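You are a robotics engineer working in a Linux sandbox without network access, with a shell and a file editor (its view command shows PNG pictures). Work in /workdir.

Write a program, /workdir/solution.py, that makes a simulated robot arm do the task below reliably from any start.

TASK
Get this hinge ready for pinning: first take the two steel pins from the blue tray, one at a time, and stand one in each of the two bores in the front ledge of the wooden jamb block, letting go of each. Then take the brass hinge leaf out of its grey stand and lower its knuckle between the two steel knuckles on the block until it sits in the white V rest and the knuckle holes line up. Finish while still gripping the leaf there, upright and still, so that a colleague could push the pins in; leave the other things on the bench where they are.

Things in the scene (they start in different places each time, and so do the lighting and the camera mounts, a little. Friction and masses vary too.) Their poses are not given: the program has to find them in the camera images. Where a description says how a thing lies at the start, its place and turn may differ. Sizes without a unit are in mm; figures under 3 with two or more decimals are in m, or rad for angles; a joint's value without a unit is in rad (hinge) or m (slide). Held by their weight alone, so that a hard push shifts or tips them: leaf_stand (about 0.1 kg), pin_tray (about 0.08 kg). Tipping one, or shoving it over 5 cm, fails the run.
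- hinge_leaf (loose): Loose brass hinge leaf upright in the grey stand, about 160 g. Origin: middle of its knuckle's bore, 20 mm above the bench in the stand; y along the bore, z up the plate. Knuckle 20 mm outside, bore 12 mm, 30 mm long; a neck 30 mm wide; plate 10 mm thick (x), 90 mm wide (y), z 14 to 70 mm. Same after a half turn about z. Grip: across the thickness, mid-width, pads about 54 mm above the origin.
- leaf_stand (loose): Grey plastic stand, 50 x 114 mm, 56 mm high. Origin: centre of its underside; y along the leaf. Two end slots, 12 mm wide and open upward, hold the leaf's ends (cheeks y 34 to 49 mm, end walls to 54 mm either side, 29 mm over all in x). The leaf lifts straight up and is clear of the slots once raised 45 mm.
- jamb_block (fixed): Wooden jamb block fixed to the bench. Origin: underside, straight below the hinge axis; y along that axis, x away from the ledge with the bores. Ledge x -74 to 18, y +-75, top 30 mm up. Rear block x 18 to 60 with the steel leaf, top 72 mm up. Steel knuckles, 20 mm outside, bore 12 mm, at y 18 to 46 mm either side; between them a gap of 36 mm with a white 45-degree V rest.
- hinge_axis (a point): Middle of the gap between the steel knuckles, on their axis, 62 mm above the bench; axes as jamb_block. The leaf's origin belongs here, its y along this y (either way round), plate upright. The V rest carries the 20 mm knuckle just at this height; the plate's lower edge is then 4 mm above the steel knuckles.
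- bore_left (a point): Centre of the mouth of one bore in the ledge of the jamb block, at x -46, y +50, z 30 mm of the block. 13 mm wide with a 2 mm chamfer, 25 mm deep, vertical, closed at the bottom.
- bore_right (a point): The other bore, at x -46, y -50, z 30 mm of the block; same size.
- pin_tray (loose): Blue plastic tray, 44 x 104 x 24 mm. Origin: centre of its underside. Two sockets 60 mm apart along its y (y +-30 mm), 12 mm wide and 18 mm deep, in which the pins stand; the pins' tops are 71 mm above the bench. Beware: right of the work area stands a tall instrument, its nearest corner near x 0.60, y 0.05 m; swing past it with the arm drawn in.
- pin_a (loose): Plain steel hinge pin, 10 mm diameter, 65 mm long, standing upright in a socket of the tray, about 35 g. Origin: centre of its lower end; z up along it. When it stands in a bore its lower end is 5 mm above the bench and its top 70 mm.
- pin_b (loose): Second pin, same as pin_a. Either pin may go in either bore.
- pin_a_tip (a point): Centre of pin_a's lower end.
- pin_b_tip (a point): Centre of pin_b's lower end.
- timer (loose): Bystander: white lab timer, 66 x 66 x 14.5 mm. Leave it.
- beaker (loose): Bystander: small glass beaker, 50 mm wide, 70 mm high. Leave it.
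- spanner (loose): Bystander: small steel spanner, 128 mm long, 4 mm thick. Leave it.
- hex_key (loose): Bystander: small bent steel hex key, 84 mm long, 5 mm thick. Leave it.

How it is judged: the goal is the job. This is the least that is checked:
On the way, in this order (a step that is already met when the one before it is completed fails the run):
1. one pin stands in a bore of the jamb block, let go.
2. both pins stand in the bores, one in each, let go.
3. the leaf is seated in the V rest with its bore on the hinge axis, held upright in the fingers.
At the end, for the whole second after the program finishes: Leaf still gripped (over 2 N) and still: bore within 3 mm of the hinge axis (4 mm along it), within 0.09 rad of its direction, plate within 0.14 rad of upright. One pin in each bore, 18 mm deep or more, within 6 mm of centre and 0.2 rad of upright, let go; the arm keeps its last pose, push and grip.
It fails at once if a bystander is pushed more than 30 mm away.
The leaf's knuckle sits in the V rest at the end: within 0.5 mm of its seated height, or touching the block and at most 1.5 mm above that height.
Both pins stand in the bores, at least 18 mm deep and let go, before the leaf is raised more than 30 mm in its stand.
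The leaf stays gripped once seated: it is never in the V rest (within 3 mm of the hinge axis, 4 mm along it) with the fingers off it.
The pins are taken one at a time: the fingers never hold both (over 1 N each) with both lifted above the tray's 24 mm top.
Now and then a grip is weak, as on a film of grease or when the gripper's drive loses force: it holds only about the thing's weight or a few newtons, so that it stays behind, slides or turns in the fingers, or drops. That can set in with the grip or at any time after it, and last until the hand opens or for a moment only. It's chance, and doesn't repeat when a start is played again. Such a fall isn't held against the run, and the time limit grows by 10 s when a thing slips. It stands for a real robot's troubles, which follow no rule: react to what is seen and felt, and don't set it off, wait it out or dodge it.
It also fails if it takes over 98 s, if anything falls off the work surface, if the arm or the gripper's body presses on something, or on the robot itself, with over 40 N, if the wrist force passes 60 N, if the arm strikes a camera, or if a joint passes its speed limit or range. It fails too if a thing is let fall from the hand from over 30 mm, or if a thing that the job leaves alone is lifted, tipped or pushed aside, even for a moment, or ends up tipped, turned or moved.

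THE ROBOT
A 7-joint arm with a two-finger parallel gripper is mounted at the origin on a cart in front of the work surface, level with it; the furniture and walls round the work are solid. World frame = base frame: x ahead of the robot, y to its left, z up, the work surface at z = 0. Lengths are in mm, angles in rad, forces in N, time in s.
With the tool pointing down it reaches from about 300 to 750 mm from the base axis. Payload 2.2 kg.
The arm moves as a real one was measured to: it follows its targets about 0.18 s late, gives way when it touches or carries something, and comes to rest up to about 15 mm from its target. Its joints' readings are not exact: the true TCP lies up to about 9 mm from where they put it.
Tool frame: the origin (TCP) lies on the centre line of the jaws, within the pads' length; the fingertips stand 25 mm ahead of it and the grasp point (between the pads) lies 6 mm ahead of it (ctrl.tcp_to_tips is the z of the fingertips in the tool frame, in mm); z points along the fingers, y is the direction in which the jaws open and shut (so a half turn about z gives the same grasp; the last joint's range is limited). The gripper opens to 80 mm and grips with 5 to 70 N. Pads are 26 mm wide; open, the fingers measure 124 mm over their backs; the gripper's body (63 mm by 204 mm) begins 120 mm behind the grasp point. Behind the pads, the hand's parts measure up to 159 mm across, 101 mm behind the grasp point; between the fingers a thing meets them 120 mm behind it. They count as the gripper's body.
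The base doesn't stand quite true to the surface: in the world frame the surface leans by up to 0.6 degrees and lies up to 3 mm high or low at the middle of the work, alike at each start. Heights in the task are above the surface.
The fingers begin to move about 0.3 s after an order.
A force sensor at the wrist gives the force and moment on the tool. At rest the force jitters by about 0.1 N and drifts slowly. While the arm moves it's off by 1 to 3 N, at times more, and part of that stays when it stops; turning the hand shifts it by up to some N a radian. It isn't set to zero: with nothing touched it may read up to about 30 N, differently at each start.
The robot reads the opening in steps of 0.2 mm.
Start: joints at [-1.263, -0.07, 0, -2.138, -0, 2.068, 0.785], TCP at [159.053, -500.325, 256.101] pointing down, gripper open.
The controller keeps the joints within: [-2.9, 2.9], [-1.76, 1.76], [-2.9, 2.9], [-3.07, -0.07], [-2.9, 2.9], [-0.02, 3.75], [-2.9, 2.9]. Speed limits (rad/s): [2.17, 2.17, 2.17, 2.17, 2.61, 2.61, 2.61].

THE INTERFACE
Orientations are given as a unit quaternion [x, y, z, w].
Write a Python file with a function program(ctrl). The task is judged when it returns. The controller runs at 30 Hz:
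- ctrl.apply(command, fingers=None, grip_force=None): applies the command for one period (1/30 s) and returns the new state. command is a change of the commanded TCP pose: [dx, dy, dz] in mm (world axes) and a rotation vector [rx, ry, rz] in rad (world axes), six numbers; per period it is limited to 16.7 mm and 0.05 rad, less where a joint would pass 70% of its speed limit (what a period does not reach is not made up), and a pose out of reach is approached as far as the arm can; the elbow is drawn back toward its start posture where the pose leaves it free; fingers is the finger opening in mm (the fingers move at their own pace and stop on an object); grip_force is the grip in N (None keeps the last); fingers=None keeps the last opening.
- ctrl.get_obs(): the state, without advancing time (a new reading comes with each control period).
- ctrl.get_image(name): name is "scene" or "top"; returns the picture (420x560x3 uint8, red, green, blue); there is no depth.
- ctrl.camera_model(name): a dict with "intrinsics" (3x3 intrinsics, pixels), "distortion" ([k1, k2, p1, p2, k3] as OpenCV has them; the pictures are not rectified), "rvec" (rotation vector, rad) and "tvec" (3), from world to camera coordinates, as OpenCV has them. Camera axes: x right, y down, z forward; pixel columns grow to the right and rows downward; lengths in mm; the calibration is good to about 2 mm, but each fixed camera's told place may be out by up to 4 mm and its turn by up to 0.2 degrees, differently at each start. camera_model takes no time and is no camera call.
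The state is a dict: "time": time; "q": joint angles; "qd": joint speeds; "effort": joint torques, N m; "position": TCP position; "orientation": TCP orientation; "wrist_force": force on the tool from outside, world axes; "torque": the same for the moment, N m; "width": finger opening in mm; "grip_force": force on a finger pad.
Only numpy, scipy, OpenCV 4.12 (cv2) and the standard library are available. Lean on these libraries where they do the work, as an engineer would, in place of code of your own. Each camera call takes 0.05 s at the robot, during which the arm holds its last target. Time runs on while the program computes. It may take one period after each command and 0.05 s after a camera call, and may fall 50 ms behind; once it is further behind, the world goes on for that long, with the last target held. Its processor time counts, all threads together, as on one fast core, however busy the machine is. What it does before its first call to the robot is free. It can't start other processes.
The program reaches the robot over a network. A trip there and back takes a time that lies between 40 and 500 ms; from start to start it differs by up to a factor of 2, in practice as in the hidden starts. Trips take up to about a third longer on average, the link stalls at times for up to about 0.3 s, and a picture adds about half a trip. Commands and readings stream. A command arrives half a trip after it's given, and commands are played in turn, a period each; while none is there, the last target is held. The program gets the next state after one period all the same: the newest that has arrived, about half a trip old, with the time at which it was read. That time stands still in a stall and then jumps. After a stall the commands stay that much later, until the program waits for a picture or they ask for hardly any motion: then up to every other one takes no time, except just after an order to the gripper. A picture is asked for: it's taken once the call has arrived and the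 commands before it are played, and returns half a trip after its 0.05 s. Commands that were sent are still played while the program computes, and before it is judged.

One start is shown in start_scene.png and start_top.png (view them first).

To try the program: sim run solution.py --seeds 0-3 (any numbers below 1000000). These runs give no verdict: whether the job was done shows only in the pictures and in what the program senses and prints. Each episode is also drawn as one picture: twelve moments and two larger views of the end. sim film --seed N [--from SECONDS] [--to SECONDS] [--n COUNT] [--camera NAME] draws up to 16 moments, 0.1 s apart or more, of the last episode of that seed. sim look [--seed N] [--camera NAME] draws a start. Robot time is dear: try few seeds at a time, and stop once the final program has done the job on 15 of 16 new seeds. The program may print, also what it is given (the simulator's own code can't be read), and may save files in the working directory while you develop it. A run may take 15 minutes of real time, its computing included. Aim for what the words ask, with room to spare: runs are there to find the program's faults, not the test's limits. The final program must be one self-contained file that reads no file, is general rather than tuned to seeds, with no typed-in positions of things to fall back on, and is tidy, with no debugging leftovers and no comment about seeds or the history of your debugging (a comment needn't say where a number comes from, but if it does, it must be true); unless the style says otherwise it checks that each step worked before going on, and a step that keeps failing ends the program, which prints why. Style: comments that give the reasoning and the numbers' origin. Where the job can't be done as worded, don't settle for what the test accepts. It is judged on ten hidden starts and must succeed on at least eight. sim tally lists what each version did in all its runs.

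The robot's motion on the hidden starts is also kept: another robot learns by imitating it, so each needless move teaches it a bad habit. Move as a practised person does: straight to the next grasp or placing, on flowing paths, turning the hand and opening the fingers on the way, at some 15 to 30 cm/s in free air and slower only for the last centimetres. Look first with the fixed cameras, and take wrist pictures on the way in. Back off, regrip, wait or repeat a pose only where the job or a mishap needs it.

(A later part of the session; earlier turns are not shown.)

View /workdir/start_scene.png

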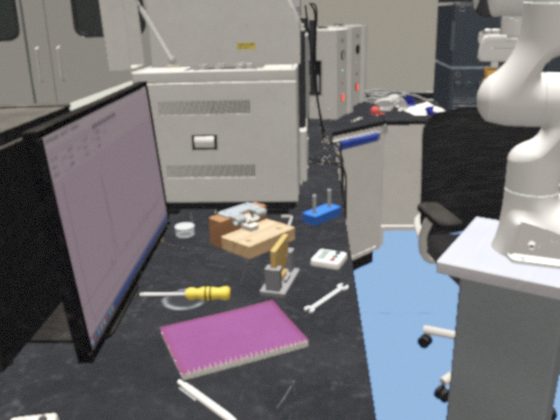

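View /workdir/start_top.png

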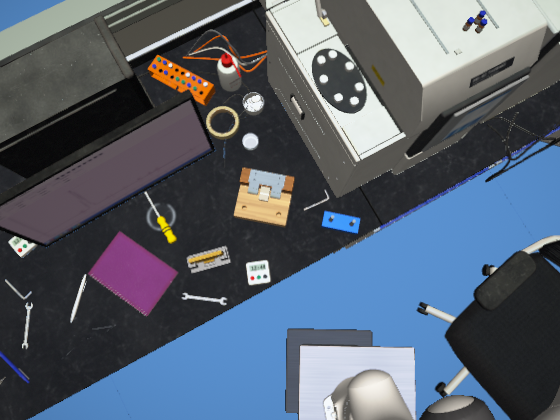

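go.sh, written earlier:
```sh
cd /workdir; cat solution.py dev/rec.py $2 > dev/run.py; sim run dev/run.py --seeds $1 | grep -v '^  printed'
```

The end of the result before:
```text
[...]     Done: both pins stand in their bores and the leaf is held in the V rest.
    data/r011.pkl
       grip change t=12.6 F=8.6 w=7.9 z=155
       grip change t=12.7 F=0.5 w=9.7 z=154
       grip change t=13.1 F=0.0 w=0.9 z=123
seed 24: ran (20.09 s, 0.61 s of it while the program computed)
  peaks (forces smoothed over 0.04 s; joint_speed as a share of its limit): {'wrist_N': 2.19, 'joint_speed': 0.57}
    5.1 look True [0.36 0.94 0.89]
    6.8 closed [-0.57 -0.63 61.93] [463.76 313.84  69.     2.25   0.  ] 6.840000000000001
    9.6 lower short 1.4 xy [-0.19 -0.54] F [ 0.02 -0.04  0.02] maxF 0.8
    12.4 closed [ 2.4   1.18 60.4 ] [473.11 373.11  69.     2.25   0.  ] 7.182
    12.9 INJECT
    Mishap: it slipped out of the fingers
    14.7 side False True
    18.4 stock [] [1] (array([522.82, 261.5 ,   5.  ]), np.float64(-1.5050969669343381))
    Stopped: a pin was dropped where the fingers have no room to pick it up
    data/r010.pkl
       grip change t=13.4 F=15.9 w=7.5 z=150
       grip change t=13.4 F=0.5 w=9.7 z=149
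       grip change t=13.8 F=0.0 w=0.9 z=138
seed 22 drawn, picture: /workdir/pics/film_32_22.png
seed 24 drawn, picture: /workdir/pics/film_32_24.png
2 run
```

```bash
cd /workdir && cat -n solution.py | sed -n 1,520p
```

```bash
cd /workdir && cat dev/go.sh dev/rec.py dev/inj.py dev/ed.py; wc solution.py; sim tally | tail -30
```

```text
     1	"""Stand two hinge pins in the jamb block's bores, then seat the brass leaf in the V rest.
     2	
     3	Seeing: the things are located by drawing their shapes over both pictures. One look at the hand,
     4	above the first pin, ties the cameras to the arm. Planning: grips and paths keep the hand clear of
     5	the instrument and the monitor. Moving: the arm's lag and friction are fed forward, and the last
     6	centimetres of each placing are guided by the wrist force.
     7	
     8	Units are mm, rad, N and s. Poses are relative to the bench unless something else is said.
     9	"""
    10	from collections import deque
    11	from itertools import product
    12	
    13	import cv2
    14	import numpy as np
    15	from scipy.spatial.transform import Rotation
    16	
    17	PERIOD = 1 / 30
    18	UP = np.array([0.0, 0.0, 1.0])
    19	inv = np.linalg.inv
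    20	norm = np.linalg.norm
    21	
    22	
    23	class Failure(Exception):
    24	    """The job cannot go on; the message says why."""
    25	
    26	
    27	class Mishap(Exception):
    28	    """A step went wrong in a way that another try may mend."""
    29	
    30	
    31	# ---------------------------------------------------------------- poses and kinematics
    32	
    33	def pose(position=(0, 0, 0), rotvec=(0, 0, 0)):
    34	    T = np.eye(4)
    35	    T[:3, :3] = cv2.Rodrigues(np.array(rotvec, float))[0]
    36	    T[:3, 3] = position
    37	    return T
    38	
    39	
    40	def at(T, points):
    41	    return np.asarray(points, float) @ T[:3, :3].T + T[:3, 3]
    42	
    43	
    44	def heading(T):
    45	    return np.arctan2(T[1, 0], T[0, 0])
    46	
    47	
    48	def direction(angle):
    49	    return np.array([np.cos(angle), np.sin(angle), 0.0])
    50	
    51	
    52	def difference(A, B):
    53	    """Shift and turn (world axes) that lead from pose B to pose A."""
    54	    return np.r_[A[:3, 3] - B[:3, 3], Rotation.from_matrix(A[:3, :3] @ B[:3, :3].T).as_rotvec()]
    55	
    56	
    57	def moved(T, change):
    58	    out = pose(rotvec=change[3:]) @ T
    59	    out[:3, 3] = T[:3, 3] + change[:3]
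    60	    return out
    61	
    62	
    63	def hand_pose(stance):
    64	    """The jaws always close level, so five numbers give the hand's pose: its stance.
    65	
    66	    They are the TCP, the yaw of the tool's x axis, and the lean about the jaw axis
    67	    (positive: the wrist goes toward the yaw direction).
    68	    """
    69	    x, y, z, yaw, lean = stance
    70	    c, s, cl, sl = np.cos(yaw), np.sin(yaw), np.cos(lean), np.sin(lean)
    71	    return np.array([[c * cl, s, -c * sl, x], [s * cl, -c, -s * sl, y], [-sl, 0, -cl, z], [0, 0, 0, 1]])
    72	
    73	
    74	def stance_for(point, yaw, lean, in_hand=(0, 0, 0)):
    75	    """The stance that brings a point of the tool frame to a point over the bench."""
    76	    return np.r_[point - at(hand_pose((0, 0, 0, yaw, lean)), in_hand), yaw, lean]
    77	
    78	
    79	def raised(stance, height):
    80	    return stance + np.r_[0, 0, height, 0, 0]
    81	
    82	
    83	# The Franka arm's published link table (a, d, quarter turns of twist). With this tool offset it
    84	# gives the TCP that the robot reports.
    85	LINKS = [(0, 333, 0), (0, 0, -1), (0, 316, 1), (82.5, 0, 1), (-82.5, 384, -1), (0, 0, 1), (88, 0, 1)]
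    86	TOOL = pose((0, 0, 287.3), (0, 0, -np.pi / 4))
    87	FLANGE_BEHIND_TCP = 180.3
    88	JOINT_LOW = np.array([-2.9, -1.76, -2.9, -3.07, -2.9, -0.02, -2.9])
    89	JOINT_HIGH = np.array([2.9, 1.76, 2.9, -0.07, 2.9, 3.75, 2.9])
    90	JOINT_SPEED = np.array([2.17] * 4 + [2.61] * 3)
    91	METRES = np.array([1e-3] * 3 + [1.0] * 3)
    92	
    93	
    94	def link_frames(q):
    95	    T, frames = np.eye(4), []
    96	    for (a, d, twist), c, s in zip(LINKS, np.cos(q), np.sin(q)):
    97	        flat = 1 - abs(twist)
    98	        T = T @ np.array([[c, -s, 0, a], [s * flat, c * flat, -twist, -d * twist],
    99	                          [s * twist, c * twist, flat, d * flat], [0, 0, 0, 1]])
   100	        frames.append(T)
   101	    return np.array(frames)
   102	
   103	
   104	def tcp(q):
   105	    return link_frames(q)[-1] @ TOOL
   106	
   107	
   108	def jacobian(q, behind=0.0):
   109	    """In m and rad, for a point that far (mm) behind the TCP."""
   110	    frames = link_frames(q)
   111	    point = at(frames[-1] @ TOOL, (0, 0, -behind))
   112	    axes = frames[:, :3, 2]
   113	    return np.vstack([np.cross(axes, point - frames[:, :3, 3]).T / 1000, axes.T])
   114	
   115	
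   116	def joints_toward(q, T, elbow=0.025):
   117	    """One period of the controller's inverse kinematics; it was measured to draw joint 3 back 2.5 %."""
   118	    J = jacobian(q)
   119	    J_inv = np.linalg.pinv(J)
   120	    q = q - elbow * q[2] * (np.eye(7) - J_inv @ J)[2]
   121	    for _ in range(2):
   122	        q = q + np.clip(J_inv @ (difference(T, tcp(q)) * METRES), -0.2, 0.2)
   123	    return q
   124	
   125	
   126	def reachable(stance):
   127	    bearing, T = np.arctan2(stance[1], stance[0]), hand_pose(stance)
   128	    q = np.array([bearing, 0.4, 0, -2, 0, 2.4, np.pi / 4 + bearing - stance[3]])
   129	    for _ in range(8):
   130	        q = joints_toward(q, T, elbow=0.8)
   131	    return norm(difference(T, tcp(q))) < 1 and min(*(q - JOINT_LOW), *(JOINT_HIGH - q)) > 0.2
   132	
   133	
   134	# ---------------------------------------------------------------- shapes, drawn as the cameras see them
   135	
   136	class Camera:
   137	    def __init__(self, ctrl, name, blur):
   138	        model = ctrl.camera_model(name)
   139	        self.ctrl, self.name, self.blur = ctrl, name, blur
   140	        self.K = np.array(model["intrinsics"], float)
   141	        self.distortion = np.array(model["distortion"], float)
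   142	        self.T = pose(np.ravel(model["tvec"]), np.ravel(model["rvec"]))
   143	        self.centre = inv(self.T)[:3, 3]
   144	
   145	    def picture(self):
   146	        return self.ctrl.get_image(self.name)
   147	
   148	    def project(self, points, error=np.zeros(7)):
   149	        """Pixels of world points; error is the camera's own shift, turn and focal scale."""
   150	        local = at(self.T, np.reshape(points, (-1, 3))) * [1 + error[6], 1 + error[6], 1]
   151	        return cv2.projectPoints(local, error[3:6].copy(), error[:3].copy(), self.K, self.distortion)[0][:, 0]
   152	
   153	    def sample(self, image, points):
   154	        """The picture's values at a two-dimensional array of world points."""
   155	        pixels = self.project(points).reshape(len(points), -1, 2).astype(np.float32)
   156	        return cv2.remap(image, pixels, None, cv2.INTER_LINEAR).astype(np.float32)
   157	
   158	    def across(self, T, shift):
   159	        """T moved parallel to the picture: right and down, in mm."""
   160	        return pose(shift @ self.T[:2, :3]) @ T
   161	
   162	
   163	def solid(material, *rings):
   164	    """Faces (material, corners, outward normal) of a convex body spanned over rings of corners."""
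   165	    rings = np.array(rings, float)
   166	    faces = [rings[0], rings[-1]]
   167	    for a, b in zip(rings, rings[1:]):
   168	        faces += [np.array([a[i - 1], a[i], b[i], b[i - 1]]) for i in range(len(a))]
   169	    normals = np.cross([f[2] - f[0] for f in faces], [f[-1] - f[1] for f in faces])
   170	    middle = rings.mean((0, 1))
   171	    return [(material, f, n / norm(n) * np.sign(n @ (f.mean(0) - middle))) for f, n in zip(faces, normals)]
   172	
   173	
   174	def ring(x0, x1, y0, y1, z):
   175	    return [(x0, y0, z), (x1, y0, z), (x1, y1, z), (x0, y1, z)]
   176	
   177	
   178	def box(material, x0, x1, y0, y1, z0, z1):
   179	    return solid(material, ring(x0, x1, y0, y1, z0), ring(x0, x1, y0, y1, z1))
   180	
   181	
   182	def rod(material, a, b, radius):
   183	    a, b = np.array(a, float), np.array(b, float)
   184	    u, v = np.linalg.svd([b - a])[2][1:]
   185	    angle = np.linspace(0, 2 * np.pi, 12, endpoint=False)[:, None]
   186	    rim = radius * (np.cos(angle) * u + np.sin(angle) * v)
   187	    return solid(material, a + rim, b + rim)
   188	
   189	
   190	def placed(T, faces):
   191	    return [(material, at(T, corners), T[:3, :3] @ normal) for material, corners, normal in faces]
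   192	
   193	
   194	class Shape:
   195	    """Convex bodies, listed so that a later one may hide an earlier one."""
   196	
   197	    def __init__(self, *bodies):
   198	        faces = [face for body in bodies for face in body]
   199	        self.points = np.vstack([face[1] for face in faces])
   200	        ends = np.cumsum([len(face[1]) for face in faces])
   201	        self.spans = [slice(a, b) for a, b in zip(np.r_[0, ends], ends)]
   202	        self.normals = np.array([face[2] for face in faces])
   203	        self.anchors = np.array([face[1][0] for face in faces])
   204	        # A material's colour is taken to be linear in the normal: four unknowns that take up any
   205	        # lighting. Row and column 0 stand for the background.
   206	        materials = sorted({face[0] for face in faces})
   207	        self.shading = np.zeros((len(faces) + 1, 1 + 4 * len(materials)), np.float32)
   208	        self.shading[0, 0] = 1
   209	        for row, (material, _, normal) in zip(self.shading[1:], faces):
   210	            first = 1 + 4 * materials.index(material)
   211	            row[first:first + 4] = np.r_[1, normal]
   212	
   213	    def window(self, T, camera, margin=8):
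   214	        pixels = camera.project(at(T, self.points))
   215	        low = np.clip(np.floor(pixels.min(0)) - margin, 0, (552, 412)).astype(int)
   216	        high = np.clip(np.ceil(pixels.max(0)) + margin, low + 8, (560, 420)).astype(int)
   217	        return (*low, *(high - low))
   218	
   219	    def draw(self, T, camera, window, fine=5):
   220	        """Each pixel's share of the background (plane 0) and of every shading term."""
   221	        x0, y0, w, h = window
   222	        pixels = (camera.project(at(T, self.points)) - (x0, y0) + 0.5) * fine - 0.5
   223	        pixels = np.round(pixels * 16).astype(np.int32)
   224	        facing = ((at(inv(T), camera.centre) - self.anchors) * self.normals).sum(1) > 0
   225	        labels = np.zeros((h * fine, w * fine), np.uint8)
   226	        for i in np.flatnonzero(facing):
   227	            cv2.fillConvexPoly(labels, pixels[self.spans[i]], int(i + 1), cv2.LINE_8, 4)
   228	        count = len(self.shading)
   229	        cell = (np.arange(h * fine)[:, None] // fine * w + np.arange(w * fine) // fine) * count
   230	        share = np.bincount((cell + labels).ravel(), minlength=h * w * count).astype(np.float32)
   231	        planes = (share.reshape(-1, count) @ self.shading).reshape(h, w, -1) / fine ** 2
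   232	        return cv2.GaussianBlur(planes, (0, 0), camera.blur)
   233	
   234	
   235	# Sizes are the task's; those it leaves out (steel leaf, V rest, stand's foot, fingers' taper) were
   236	# measured in the pictures.
   237	SHAPES = {
   238	    "block": Shape(
   239	        box("rear", 18, 60, -75, 75, 0, 65.5), box("ledge", -74, 18, -75, 75, 0, 30),
   240	        box("rest", -17, 17, -13, 13, 30, 42.5),
   241	        rod("steel", (0, -46, 62), (0, -18, 62), 10), box("steel", 0, 21, -46, -18, 66, 71.5),
   242	        solid("rest", ring(-2, 2, -13, 13, 42.5), ring(-19, 19, -13, 13, 60)),
   243	        box("steel", 21, 60, -50, 50, 65.5, 71.5),
   244	        rod("steel", (0, 18, 62), (0, 46, 62), 10), box("steel", 0, 21, 18, 46, 66, 71.5)),
   245	    "tray": Shape(box("blue", -22, 22, -52, 52, 0, 24),
   246	                  *[rod("steel", (0, y, 24), (0, y, 71), 5) for y in (-30, 30)]),
   247	    "stand": Shape(
   248	        box("grey", -25, 25, -57, 57, 0, 8), box("grey", -14.5, 14.5, -54, -34, 8, 56),
   249	        rod("knuckle", (0, -15, 20), (0, 15, 20), 10), box("brass", -5, 5, -15, 15, 28, 34),
   250	        box("brass", -5, 5, -34, 34, 34, 56), box("grey", -14.5, 14.5, 34, 54, 8, 56),
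   251	        box("brass", -5, 5, -45, 45, 56, 90))}
   252	# The held leaf, without the knuckle that the V hides. Against the bright instrument it looks 2 mm thinner.
   253	PLATE = box("brass", -4, 4, -15, 15, 8, 14) + box("brass", -4, 4, -44.5, 44.5, 14, 70)
   254	FINGER_ROOTS = Shape(box("hand", -20, 20, -55, 55, -130, -75))  # too intricate to draw, so left out of a fit
   255	LYING_PIN = Shape(rod("steel", (0, -32.5, 0), (0, 32.5, 0), 5))
   256	
   257	
   258	def finger(side, width):
   259	    return solid("finger", *[ring(-13, 13, side * width / 2, side * (width / 2 + thick), z)
   260	                             for z, thick in ((25, 3), (-39, 31), (-95, 40))])
   261	
   262	
   263	def unhidden(camera, window, others):
   264	    clear = np.ones(window[:1:-1], np.float32)
   265	    for shape, T in others:
   266	        clear *= cv2.erode(shape.draw(T, camera, window, 2)[..., 0], np.ones((3, 3))) > 0.95
   267	    return clear
   268	
   269	
   270	GREY_AND_HUE = np.array([(1, 1, 1), (1, 0, -1), (1, -2, 1)]).T / np.sqrt([3, 2, 6])
   271	
   272	
   273	def fit(camera, image, sketch, steps, backdrop=None, hidden=(), grey_weight=1.0, one_hue=False, rounds=10):
   274	    """Adjust x until sketch(x), a shape and its pose, looks like the picture.
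   275	
   276	    Colours are solved for in each round; with one_hue a material's faces differ only in brightness.
   277	    What lies behind comes from the backdrop picture or, without one, from the pixels just outside
   278	    the outline. steps are changes of x that move the outline by about a pixel. Returns x, the
   279	    colour error left, and the share of the shape that is in view.
   280	    """
   281	    x = np.zeros(len(steps))
   282	    window = x0, y0, w, h = Shape.window(*sketch(x), camera)
   283	    crop, mix = np.s_[y0:y0 + h, x0:x0 + w], GREY_AND_HUE * [grey_weight, 1, 1]
   284	    seen = image[crop] @ mix
   285	    weight = clear = unhidden(camera, window, hidden)
   286	
   287	    def draw(x):
   288	        return Shape.draw(*sketch(x), camera, window)
   289	
   290	    def paint(planes):
   291	        return (planes.reshape(h * w, -1)[:, 1:] @ colours).reshape(h, w, 3) + planes[..., :1] * behind
   292	
   293	    for _ in range(rounds):
   294	        planes = draw(x)
   295	        if backdrop is None:
   296	            outside = cv2.erode((planes[..., 0] > 0.97).astype(np.float32), np.ones((3, 3)))[..., None]
   297	            means = np.dstack([seen, (seen ** 2).mean(2), np.ones((h, w))]) * outside
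   298	            means = cv2.GaussianBlur(means, (0, 0), 1.5)
   299	            means /= means[..., 4:] + 1e-6
   300	            behind = means[..., :3]
   301	            doubt = (means[..., 3] - (behind ** 2).mean(2)) * planes[..., 0]
   302	        else:
   303	            behind, doubt = backdrop[crop] @ mix, 0
   304	        terms = planes[..., 1:].reshape(h * w, -1).astype(float)
   305	        weighted = terms.T * weight.ravel()
   306	        A = weighted @ terms + 0.02 * np.eye(len(weighted))
   307	        b = weighted @ (seen - planes[..., :1] * behind).reshape(-1, 3)
   308	        colours = np.linalg.solve(A, b)
   309	        if one_hue:
   310	            colours[:, 1:] = 0
   311	            colours[::4, 1:] = np.linalg.solve(A[::4, ::4], b[::4, 1:])
   312	        residual = seen - paint(planes)
   313	        squared = (residual ** 2).mean(2)
   314	        weight = clear / (1 + (squared + 4 * doubt) / 20 ** 2)
   315	        slopes = np.array([paint(draw(x + d)) - paint(draw(x - d)) for d in np.diag(steps) / 2])
   316	        weighted = (slopes * weight[..., None]).reshape(len(x), -1)
   317	        change = np.linalg.solve(weighted @ slopes.reshape(len(x), -1).T + np.eye(len(x)),
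   318	                                 weighted @ residual.ravel())
   319	        x += np.clip(1.3 * change, -2, 2) * steps  # reweighted steps fall short, hence the 1.3
   320	        if abs(change).max() < 0.03:
   321	            break
   322	    inside = planes[..., 0] < 0.97
   323	    count = (inside * clear).sum() + 1
   324	    return x, np.sqrt((squared * inside * clear).sum() / count), count / (inside.sum() + 1)
   325	
   326	
   327	# ---------------------------------------------------------------- finding things
   328	
   329	GRID = 3.0  # about one pixel of the top camera
   330	GRID_X, GRID_Y = np.meshgrid(np.arange(240, 770, GRID), np.arange(-80, 600, GRID), indexing="ij")
   331	
   332	
   333	def plan_view(camera, image, height):
   334	    """Red, green and blue of the bench within reach, rectified at a given height."""
   335	    return camera.sample(image, np.dstack([GRID_X, GRID_Y, np.full_like(GRID_X, height)])).transpose(2, 0, 1)
   336	
   337	
   338	def ramp(value, low, high):
   339	    return np.clip((value - low) / (high - low), 0, 1)
   340	
   341	
   342	def search(*layers):
   343	    """Score (1 is ideal) and pose at which each (feature map, outline) is full inside, empty around."""
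   344	    gx, gy = np.mgrid[-36:37, -36:37] * GRID
   345	    best = (-np.inf,)
   346	    for yaw in np.radians(np.arange(-90, 90, 6)):
   347	        x, y = gx * np.cos(yaw) + gy * np.sin(yaw), gy * np.cos(yaw) - gx * np.sin(yaw)
   348	        score = 0
   349	        for feature, outline in layers:
   350	            inside = outline(x, y).astype(np.float32)
   351	            rim = cv2.dilate(inside, np.ones((7, 7))) - inside
   352	            score = score + cv2.filter2D(feature, -1, inside / inside.sum() - rim / rim.sum())
   353	        _, top, _, (j, i) = cv2.minMaxLoc(score / len(layers))
   354	        best = max(best, (top, GRID_X[i, j], GRID_Y[i, j], yaw))
   355	    return best[0], pose((best[1], best[2], 0), UP * best[3])
   356	
   357	
   358	def rough_poses(camera, image):
   359	    """The block by its wood, the tray by its blue, the leaf as a yellow bar on a light stand."""
   360	    r, g, b = plan_view(camera, image, 27)
   361	    warmth = (r - b) / (r + b + 40)
   362	    light = ramp((r + g + b) / 3, 70, 110)
   363	    r, g, b = plan_view(camera, image, 90)
   364	    yellow = ramp(np.minimum(r, g) - b, 50, 110)
   365	    return {
   366	        "block": search((ramp(warmth, 0.06, 0.16),
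   367	                         lambda x, y: (abs(y) < 75) & (x > -75) & (x < 72) & ((abs(y) > 48) | (x < -6)))),
   368	        "tray": search((ramp(-warmth, 0.15, 0.45), lambda x, y: (abs(x) < 23) & (abs(y) < 52))),
   369	        "stand": search((yellow, lambda x, y: (abs(x) < 6) & (abs(y) < 45)),
   370	                        (light, lambda x, y: (abs(x) < 25) & (abs(y) < 57)))}
   371	
   372	
   373	def fit_from_above(camera, image, shape, rough, **options):
   374	    def place(x):
   375	        return rough @ pose((x[0], x[1], 0), UP * x[2])
   376	
   377	    return place(fit(camera, image, lambda x: (shape, place(x)), [2, 2, 0.03], **options)[0])
   378	
   379	
   380	# From above the wrist hides the fingers, but its dark round cap lies on the tool's axis. Place and
   381	# radius were measured in the pictures.
   382	CAP, CAP_RADIUS = np.array([0, 0, -365.0]), 33.5
   383	
   384	
   385	def find_cap(camera, image, hand):
   386	    """The cap's centre near where the hand's pose puts it, or None."""
   387	    grey = image.mean(2).astype(np.float32)
   388	    centre = at(hand, CAP)
   389	    angle = np.linspace(0, 2 * np.pi, 72, endpoint=False)
   390	    rays = np.c_[np.cos(angle), np.sin(angle)] @ hand[:3, :2].T
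   391	    view = camera.centre - centre
   392	    rays = rays[rays @ view > -0.6 * norm(view[:2])]  # on the far side hardly any white rim shows
   393	    trials = (centre + np.mgrid[-18:19:2, -18:19:2].reshape(2, -1).T @ hand[:3, :2].T)[:, None]
   394	    contrast = (camera.sample(grey, trials + rays[::3] * (CAP_RADIUS + 2))
   395	                - camera.sample(grey, trials + rays[::3] * (CAP_RADIUS - 2))).mean(1)
   396	    centre = trials[contrast.argmax(), 0]
   397	    radii, rows = CAP_RADIUS + np.arange(-5, 5.1, 0.25), np.arange(len(rays))
   398	    A = np.c_[rays @ hand[:3, :2], np.ones(len(rays))]
   399	    for _ in range(2):
   400	        profile = camera.sample(grey, centre + rays[:, None] * radii[:, None])
   401	        level = (profile[:, :4].mean(1) + profile.max(1)) / 2
   402	        i = np.maximum((profile > level[:, None]).argmax(1), 1)
   403	        below, above = profile[rows, i - 1], profile[rows, i]
   404	        edge = radii[i - 1] + 0.25 * (level - below) / (above - below + 1e-6)
   405	        weight = np.ones(len(rays))
   406	        for _ in range(4):
   407	            circle = np.linalg.lstsq(A * weight[:, None], edge * weight, rcond=None)[0]
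   408	            weight = 1 / np.hypot(1, (A @ circle - edge) / 0.7)
   409	        centre = centre + hand[:3, :2] @ circle[:2]
   410	    return centre if contrast.max() > 30 and np.median(abs(A @ circle - edge)) < 1.2 else None
   411	
   412	
   413	class World:
   414	    """Where the things and the hand truly are: a Kalman filter over everything that is told inexactly."""
   415	
   416	    CAMERA = {"scene": slice(0, 7), "top": slice(7, 14)}
   417	    LEAN, JOINTS, CAP_HEIGHT = slice(14, 17), slice(17, 24), 24
   418	    THING = {"block": slice(25, 27), "tray": slice(27, 29), "stand": slice(29, 31)}
   419	    # Standard deviations before any look; the cameras' follow from the task's 4 mm and 0.2 degrees.
   420	    SPREAD = np.array(([2.8] * 3 + [0.0018] * 3 + [0.002]) * 2 + [1.2, 0.003, 0.003]
   421	                      + [0.002] * 7 + [1.5] + [30.0] * 6)
   422	    MIDDLE = {"block": (0, 0, 40), "tray": (0, 0, 25), "stand": (0, 0, 50)}
   423	
   424	    def __init__(self, ctrl):
   425	        self.scene, self.top = Camera(ctrl, "scene", blur=1.0), Camera(ctrl, "top", blur=0.5)
   426	        self.x, self.P = np.zeros(len(self.SPREAD)), np.diag(self.SPREAD ** 2)
   427	        # The joints' reading errors and the bench's height and lean belong to the rig. These were
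   428	        # calibrated from pictures of the hand in many poses, and serve as the filter's first guess.
   429	        self.x[self.JOINTS] = np.array([0.5, -5.5, 1.5, -4.7, 15.0, -23.4, 0]) / 1000
   430	        self.x[self.LEAN] = -1, 0, 0.006
   431	        self.seen, self.backdrop = {}, {}
   432	
   433	    def bench(self, x):
   434	        height, about_x, about_y = x[self.LEAN]
   435	        middle = np.array([520, 260, 0])  # the point at which the height is counted
   436	        return pose(middle + UP * height, (about_x, about_y, 0)) @ pose(-middle)
   437	
   438	    def thing(self, name, x=None):
   439	        x = self.x if x is None else x
   440	        return pose((*x[self.THING[name]], 0)) @ self.seen[name]
   441	
   442	    def hand(self, q, x=None):
   443	        x = self.x if x is None else x
   444	        return inv(self.bench(x)) @ tcp(q + x[self.JOINTS])
   445	
   446	    def apparent(self, camera, T=np.eye(4)):
   447	        """The pose at which the told camera model draws what the real camera shows of pose T."""
   448	        error = self.x[self.CAMERA[camera.name]]
   449	        return inv(camera.T) @ pose(error[:3], error[3:6]) @ camera.T @ self.bench(self.x) @ T
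   450	
   451	    def observe(self, camera, apparent_point, locate, noise):
   452	        """Take in that the point locate(x) shows there, to noise pixels. False if that is implausible."""
   453	        def pixel(x):
   454	            return camera.project(at(self.bench(x), locate(x)), x[self.CAMERA[camera.name]])[0]
   455	
   456	        expected, steps = pixel(self.x), self.SPREAD / 100
   457	        H = np.array([pixel(self.x + d) - expected for d in np.diag(steps)]).T / steps
   458	        S = H @ self.P @ H.T + np.diag(np.square(noise))
   459	        surprise = camera.project(apparent_point)[0] - expected
   460	        if surprise @ inv(S) @ surprise > 5 ** 2:
   461	            return False
   462	        gain = self.P @ H.T @ inv(S)
   463	        self.x, self.P = self.x + gain @ surprise, self.P - gain @ S @ gain.T
   464	        return True
   465	
   466	    def in_front_of(self, point):
   467	        """The things that may hide this point from the scene camera."""
   468	        def distance(p):
   469	            return norm((p - self.scene.centre)[:2])
   470	
   471	        return [(SHAPES[name], self.apparent(self.scene, self.thing(name))) for name in self.seen
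   472	                if distance(self.thing(name)[:3, 3]) < distance(point) - 1]
   473	
   474	    def observe_thing(self, camera, name, T, noise):
   475	        middle = self.MIDDLE[name]
   476	        return self.observe(camera, at(T, middle), lambda x: at(self.thing(name, x), middle), noise)
   477	
   478	    def survey(self):
   479	        """Find the things from above, then in the scene picture, which ties the two cameras together."""
   480	        self.backdrop = {camera.name: camera.picture() for camera in (self.top, self.scene)}
   481	        for name, (score, rough) in rough_poses(self.top, self.backdrop["top"]).items():
   482	            if score < 0.35:
   483	                raise Failure(f"the {name} is not to be seen in the top picture")
   484	            self.seen[name] = fit_from_above(self.top, self.backdrop["top"], SHAPES[name], rough, rounds=6)
   485	            self.observe_thing(self.top, name, self.seen[name], [0.15, 0.15])
   486	        agreed = 0
   487	        for name in sorted(self.seen, key=lambda n: norm(self.seen[n][:3, 3] - self.scene.centre)):
   488	            start = self.apparent(self.scene, self.thing(name))
   489	            shift, _, visible = fit(self.scene, self.backdrop["scene"],
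   490	                                    lambda x: (SHAPES[name], self.scene.across(start, x)), [2, 2],
   491	                                    hidden=self.in_front_of(self.thing(name)[:3, 3]))
   492	            agreed += self.observe_thing(self.scene, name, self.scene.across(start, shift),
   493	                                         np.array([0.2, 0.35]) / visible)
   494	        if agreed < 2:
   495	            raise Failure("the two cameras disagree about where the things are")
   496	
   497	    def sight_cap(self, image, q):
   498	        centre = find_cap(self.top, image, self.apparent(self.top, self.hand(q)))
   499	        return centre is not None and self.observe(
   500	            self.top, centre, lambda x: at(self.hand(q, x), CAP + UP * x[self.CAP_HEIGHT]), [0.2, 0.2])
   501	
   502	    def hand_view(self, state):
   503	        """The hand's apparent pose in the scene camera, and its far and near finger."""
   504	        hand = self.apparent(self.scene, self.hand(state["q"]))
   505	        near = np.sign(at(inv(hand), self.scene.centre)[1])
   506	        return hand, finger(-near, state["width"]), finger(near, state["width"])
   507	
   508	    def sight_fingers(self, image, state):
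   509	        """The ribbed fingers shade unevenly, so their orange counts for more than their brightness."""
   510	        hand, *fingers = self.hand_view(state)
   511	        shape, middle = Shape(*fingers), (0, 0, -35)
   512	        shift, misfit, _ = fit(self.scene, image, lambda x: (shape, self.scene.across(hand, x)), [2, 2],
   513	                               self.backdrop["scene"], self.in_front_of(hand[:3, 3]), grey_weight=0.3)
   514	        return misfit < 15 and self.observe(self.scene, at(self.scene.across(hand, shift), middle),
   515	                                            lambda x: at(self.hand(state["q"], x), middle), [0.25, 0.4])
   516	
   517	    def sight_leaf(self, image, state, in_hand):
   518	        """The leaf's pose in the hand; between the pads it can only slide and turn in its own plane."""
   519	        hand, far, near = self.hand_view(state)
   520
```

```text
cd /workdir; cat solution.py dev/rec.py $2 > dev/run.py; sim run dev/run.py --seeds $1 | grep -v '^  printed'

import pickle,os,traceback
np.set_printoptions(precision=2,suppress=True,linewidth=200)
REC=dict(log=[],pics=[]);JOB=[None]
def _wrap(cls,name,show):
    f=getattr(cls,name)
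    def g(self,*a,**k):
        r=f(self,*a,**k);show(self,r,*a,**k);return r
    setattr(cls,name,g)
def _say(*a): print('%.1f'%(REC['log'][-1]['time'] if REC['log'] else 0),*a)
_wrap(Arm,'step',lambda s,r,st,touching=False:REC['log'].append(dict(s.state,ref=s.recent[-1],T=hand_pose(st),hand=s.hand,sent=s.sent,force=s.force,fing=s.fingers)))
_wrap(Camera,'picture',lambda s,r:REC['pics'].append((s.name,r,s.ctrl.get_obs())))
_wrap(Job,'__init__',lambda s,r,c:JOB.__setitem__(0,s))
_wrap(Job,'lower',lambda s,r,p,d,*a,**k:_say('lower short %.1f'%(d-r),'xy',s.arm.hand[:2,3]-p[-1][:2],'F',s.arm.force,'maxF %.1f'%max(l['force'][2] for l in REC['log'][-25:])))
_wrap(Job,'close_on',lambda s,r,T,*a:_say('closed',at(inv(s.arm.hand),T[:3,3]),s.arm.stance,s.arm.state['width']))
_wrap(Job,'look_at_hand',lambda s,r:_say('look',s.hand_seen,s.arm.slack[:3]))
_wrap(Job,'leaf_error',lambda s,r:_say('leaf_error',r[0],round(r[1],3)))
_wrap(Job,'take_stock',lambda s,r:_say('stock',s.in_tray,s.filled,None if s.lying is None else (s.lying[:3,3],heading(s.lying))))
_wrap(World,'pin_from_side',lambda s,r,*a:r is True or _say('side',r,a[2]))
_wrap(World,'sight_leaf',lambda s,r,im,st,ih:(REC.setdefault('leaf',[]).append((im,st,ih,s.x.copy())),_say('sight_leaf',difference(inv(ih)@r[0],np.eye(4))[1:4]*[1,1,100],round(r[1],1))))
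_program=program
def program(ctrl):
    REC.update(top_m=ctrl.camera_model('top'),scene_m=ctrl.camera_model('scene'))
    try:_program(ctrl)
    except Exception: print(traceback.format_exc())
    REC['top'],REC['scene']=[REC['pics'][0][1]],[REC['pics'][1][1]]
    L=REC['log'];w=[l for l in L if l['fing']==0 and l['width']<10.5]
    f='data/r%03d.pkl'%len([f for f in os.listdir('data') if f[0]=='r']);print(f)
    prev=None
    for l in L:
        k=(round(l['grip_force']/6),round(l['width']/3))
        if l['fing']==0 and l['width']<10.5:
            if prev is not None and k!=prev and n>2:print('   grip change t=%.1f F=%.1f w=%.1f z=%.0f'%(l['time'],l['grip_force'],l['width'],l['hand'][2,3]))
            n=0 if prev is None else n+1;prev=k
        else:prev=None
    pickle.dump(REC,open(f,'wb'))

# fault injection: open the fingers for a moment, unknown to the program
_p2=program
class Faulty:
    def __init__(s,c,plan):s.c=c;s.plan=plan;s.n=0;s.k=0;s.prev=None;s.left=0
    def __getattr__(s,a):return getattr(s.c,a)
    def apply(s,cmd,fingers=None,grip_force=None):
        j=JOB[0];held=j is not None and j.in_hand is not None
        if held and not s.prev:s.n+=1;s.k=0
        s.prev=held;s.k+=1
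        if held and s.plan.get(s.n,(None,))[0]==s.k:s.left=s.plan[s.n][1];_say('INJECT')
        if s.left>0:s.left-=1;fingers=12
        return s.c.apply(cmd,fingers=fingers,grip_force=grip_force)
def program(ctrl): _p2(Faulty(ctrl,PLAN))
class Ed:
    def __init__(s,f='/workdir/solution.py'):s.f=f;s.s=open(f).read()
    def __call__(s,a,b):
        assert s.s.count(a)==1,(s.s.count(a),a)
        s.s=s.s.replace(a,b);open(s.f,'w').write(s.s)
 1298  8371 63593 solution.py
version 1, dev/probe.py: 1 runs, on seeds 0; peak wrist force 0 N, highest fall 0 mm, largest shift of a thing to be left alone 0 mm
version 2, dev/probe.py: 15 runs, on seeds 1-15; peak wrist force 0 N, highest fall 0 mm, largest shift of a thing to be left alone 0 mm
version 3, dev/probe2.py: 1 runs, on seeds 0; peak wrist force 1 N, highest fall 0 mm, largest shift of a thing to be left alone 0 mm
version 4, dev/run.py: 1 runs, on seeds 0; peak wrist force 6 N, highest fall 0 mm, largest shift of a thing to be left alone 0 mm
version 5, dev/run.py: 3 runs, on seeds 0-2; peak wrist force 27 N, highest fall 0 mm, largest shift of a thing to be left alone 1 mm
version 6, dev/run.py: 2 runs, on seeds 4-5; peak wrist force 2 N, highest fall 0 mm, largest shift of a thing to be left alone 0 mm
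version 7, dev/run.py: 1 runs, on seeds 2; peak wrist force 10 N, highest fall 0 mm, largest shift of a thing to be left alone 0 mm
version 8, dev/run.py: 2 runs, on seeds 0-1; peak wrist force 6 N, highest fall 0 mm, largest shift of a thing to be left alone 1 mm
version 9, dev/run.py: 4 runs, on seeds 21,33,49,70; peak wrist force 11 N, highest fall 0 mm, largest shift of a thing to be left alone 4 mm
version 10, dev/run.py: 2 runs, on seeds 22,24; peak wrist force 9 N, highest fall 52 mm, largest shift of a thing to be left alone 3 mm
The program as it stands hasn't run.
```

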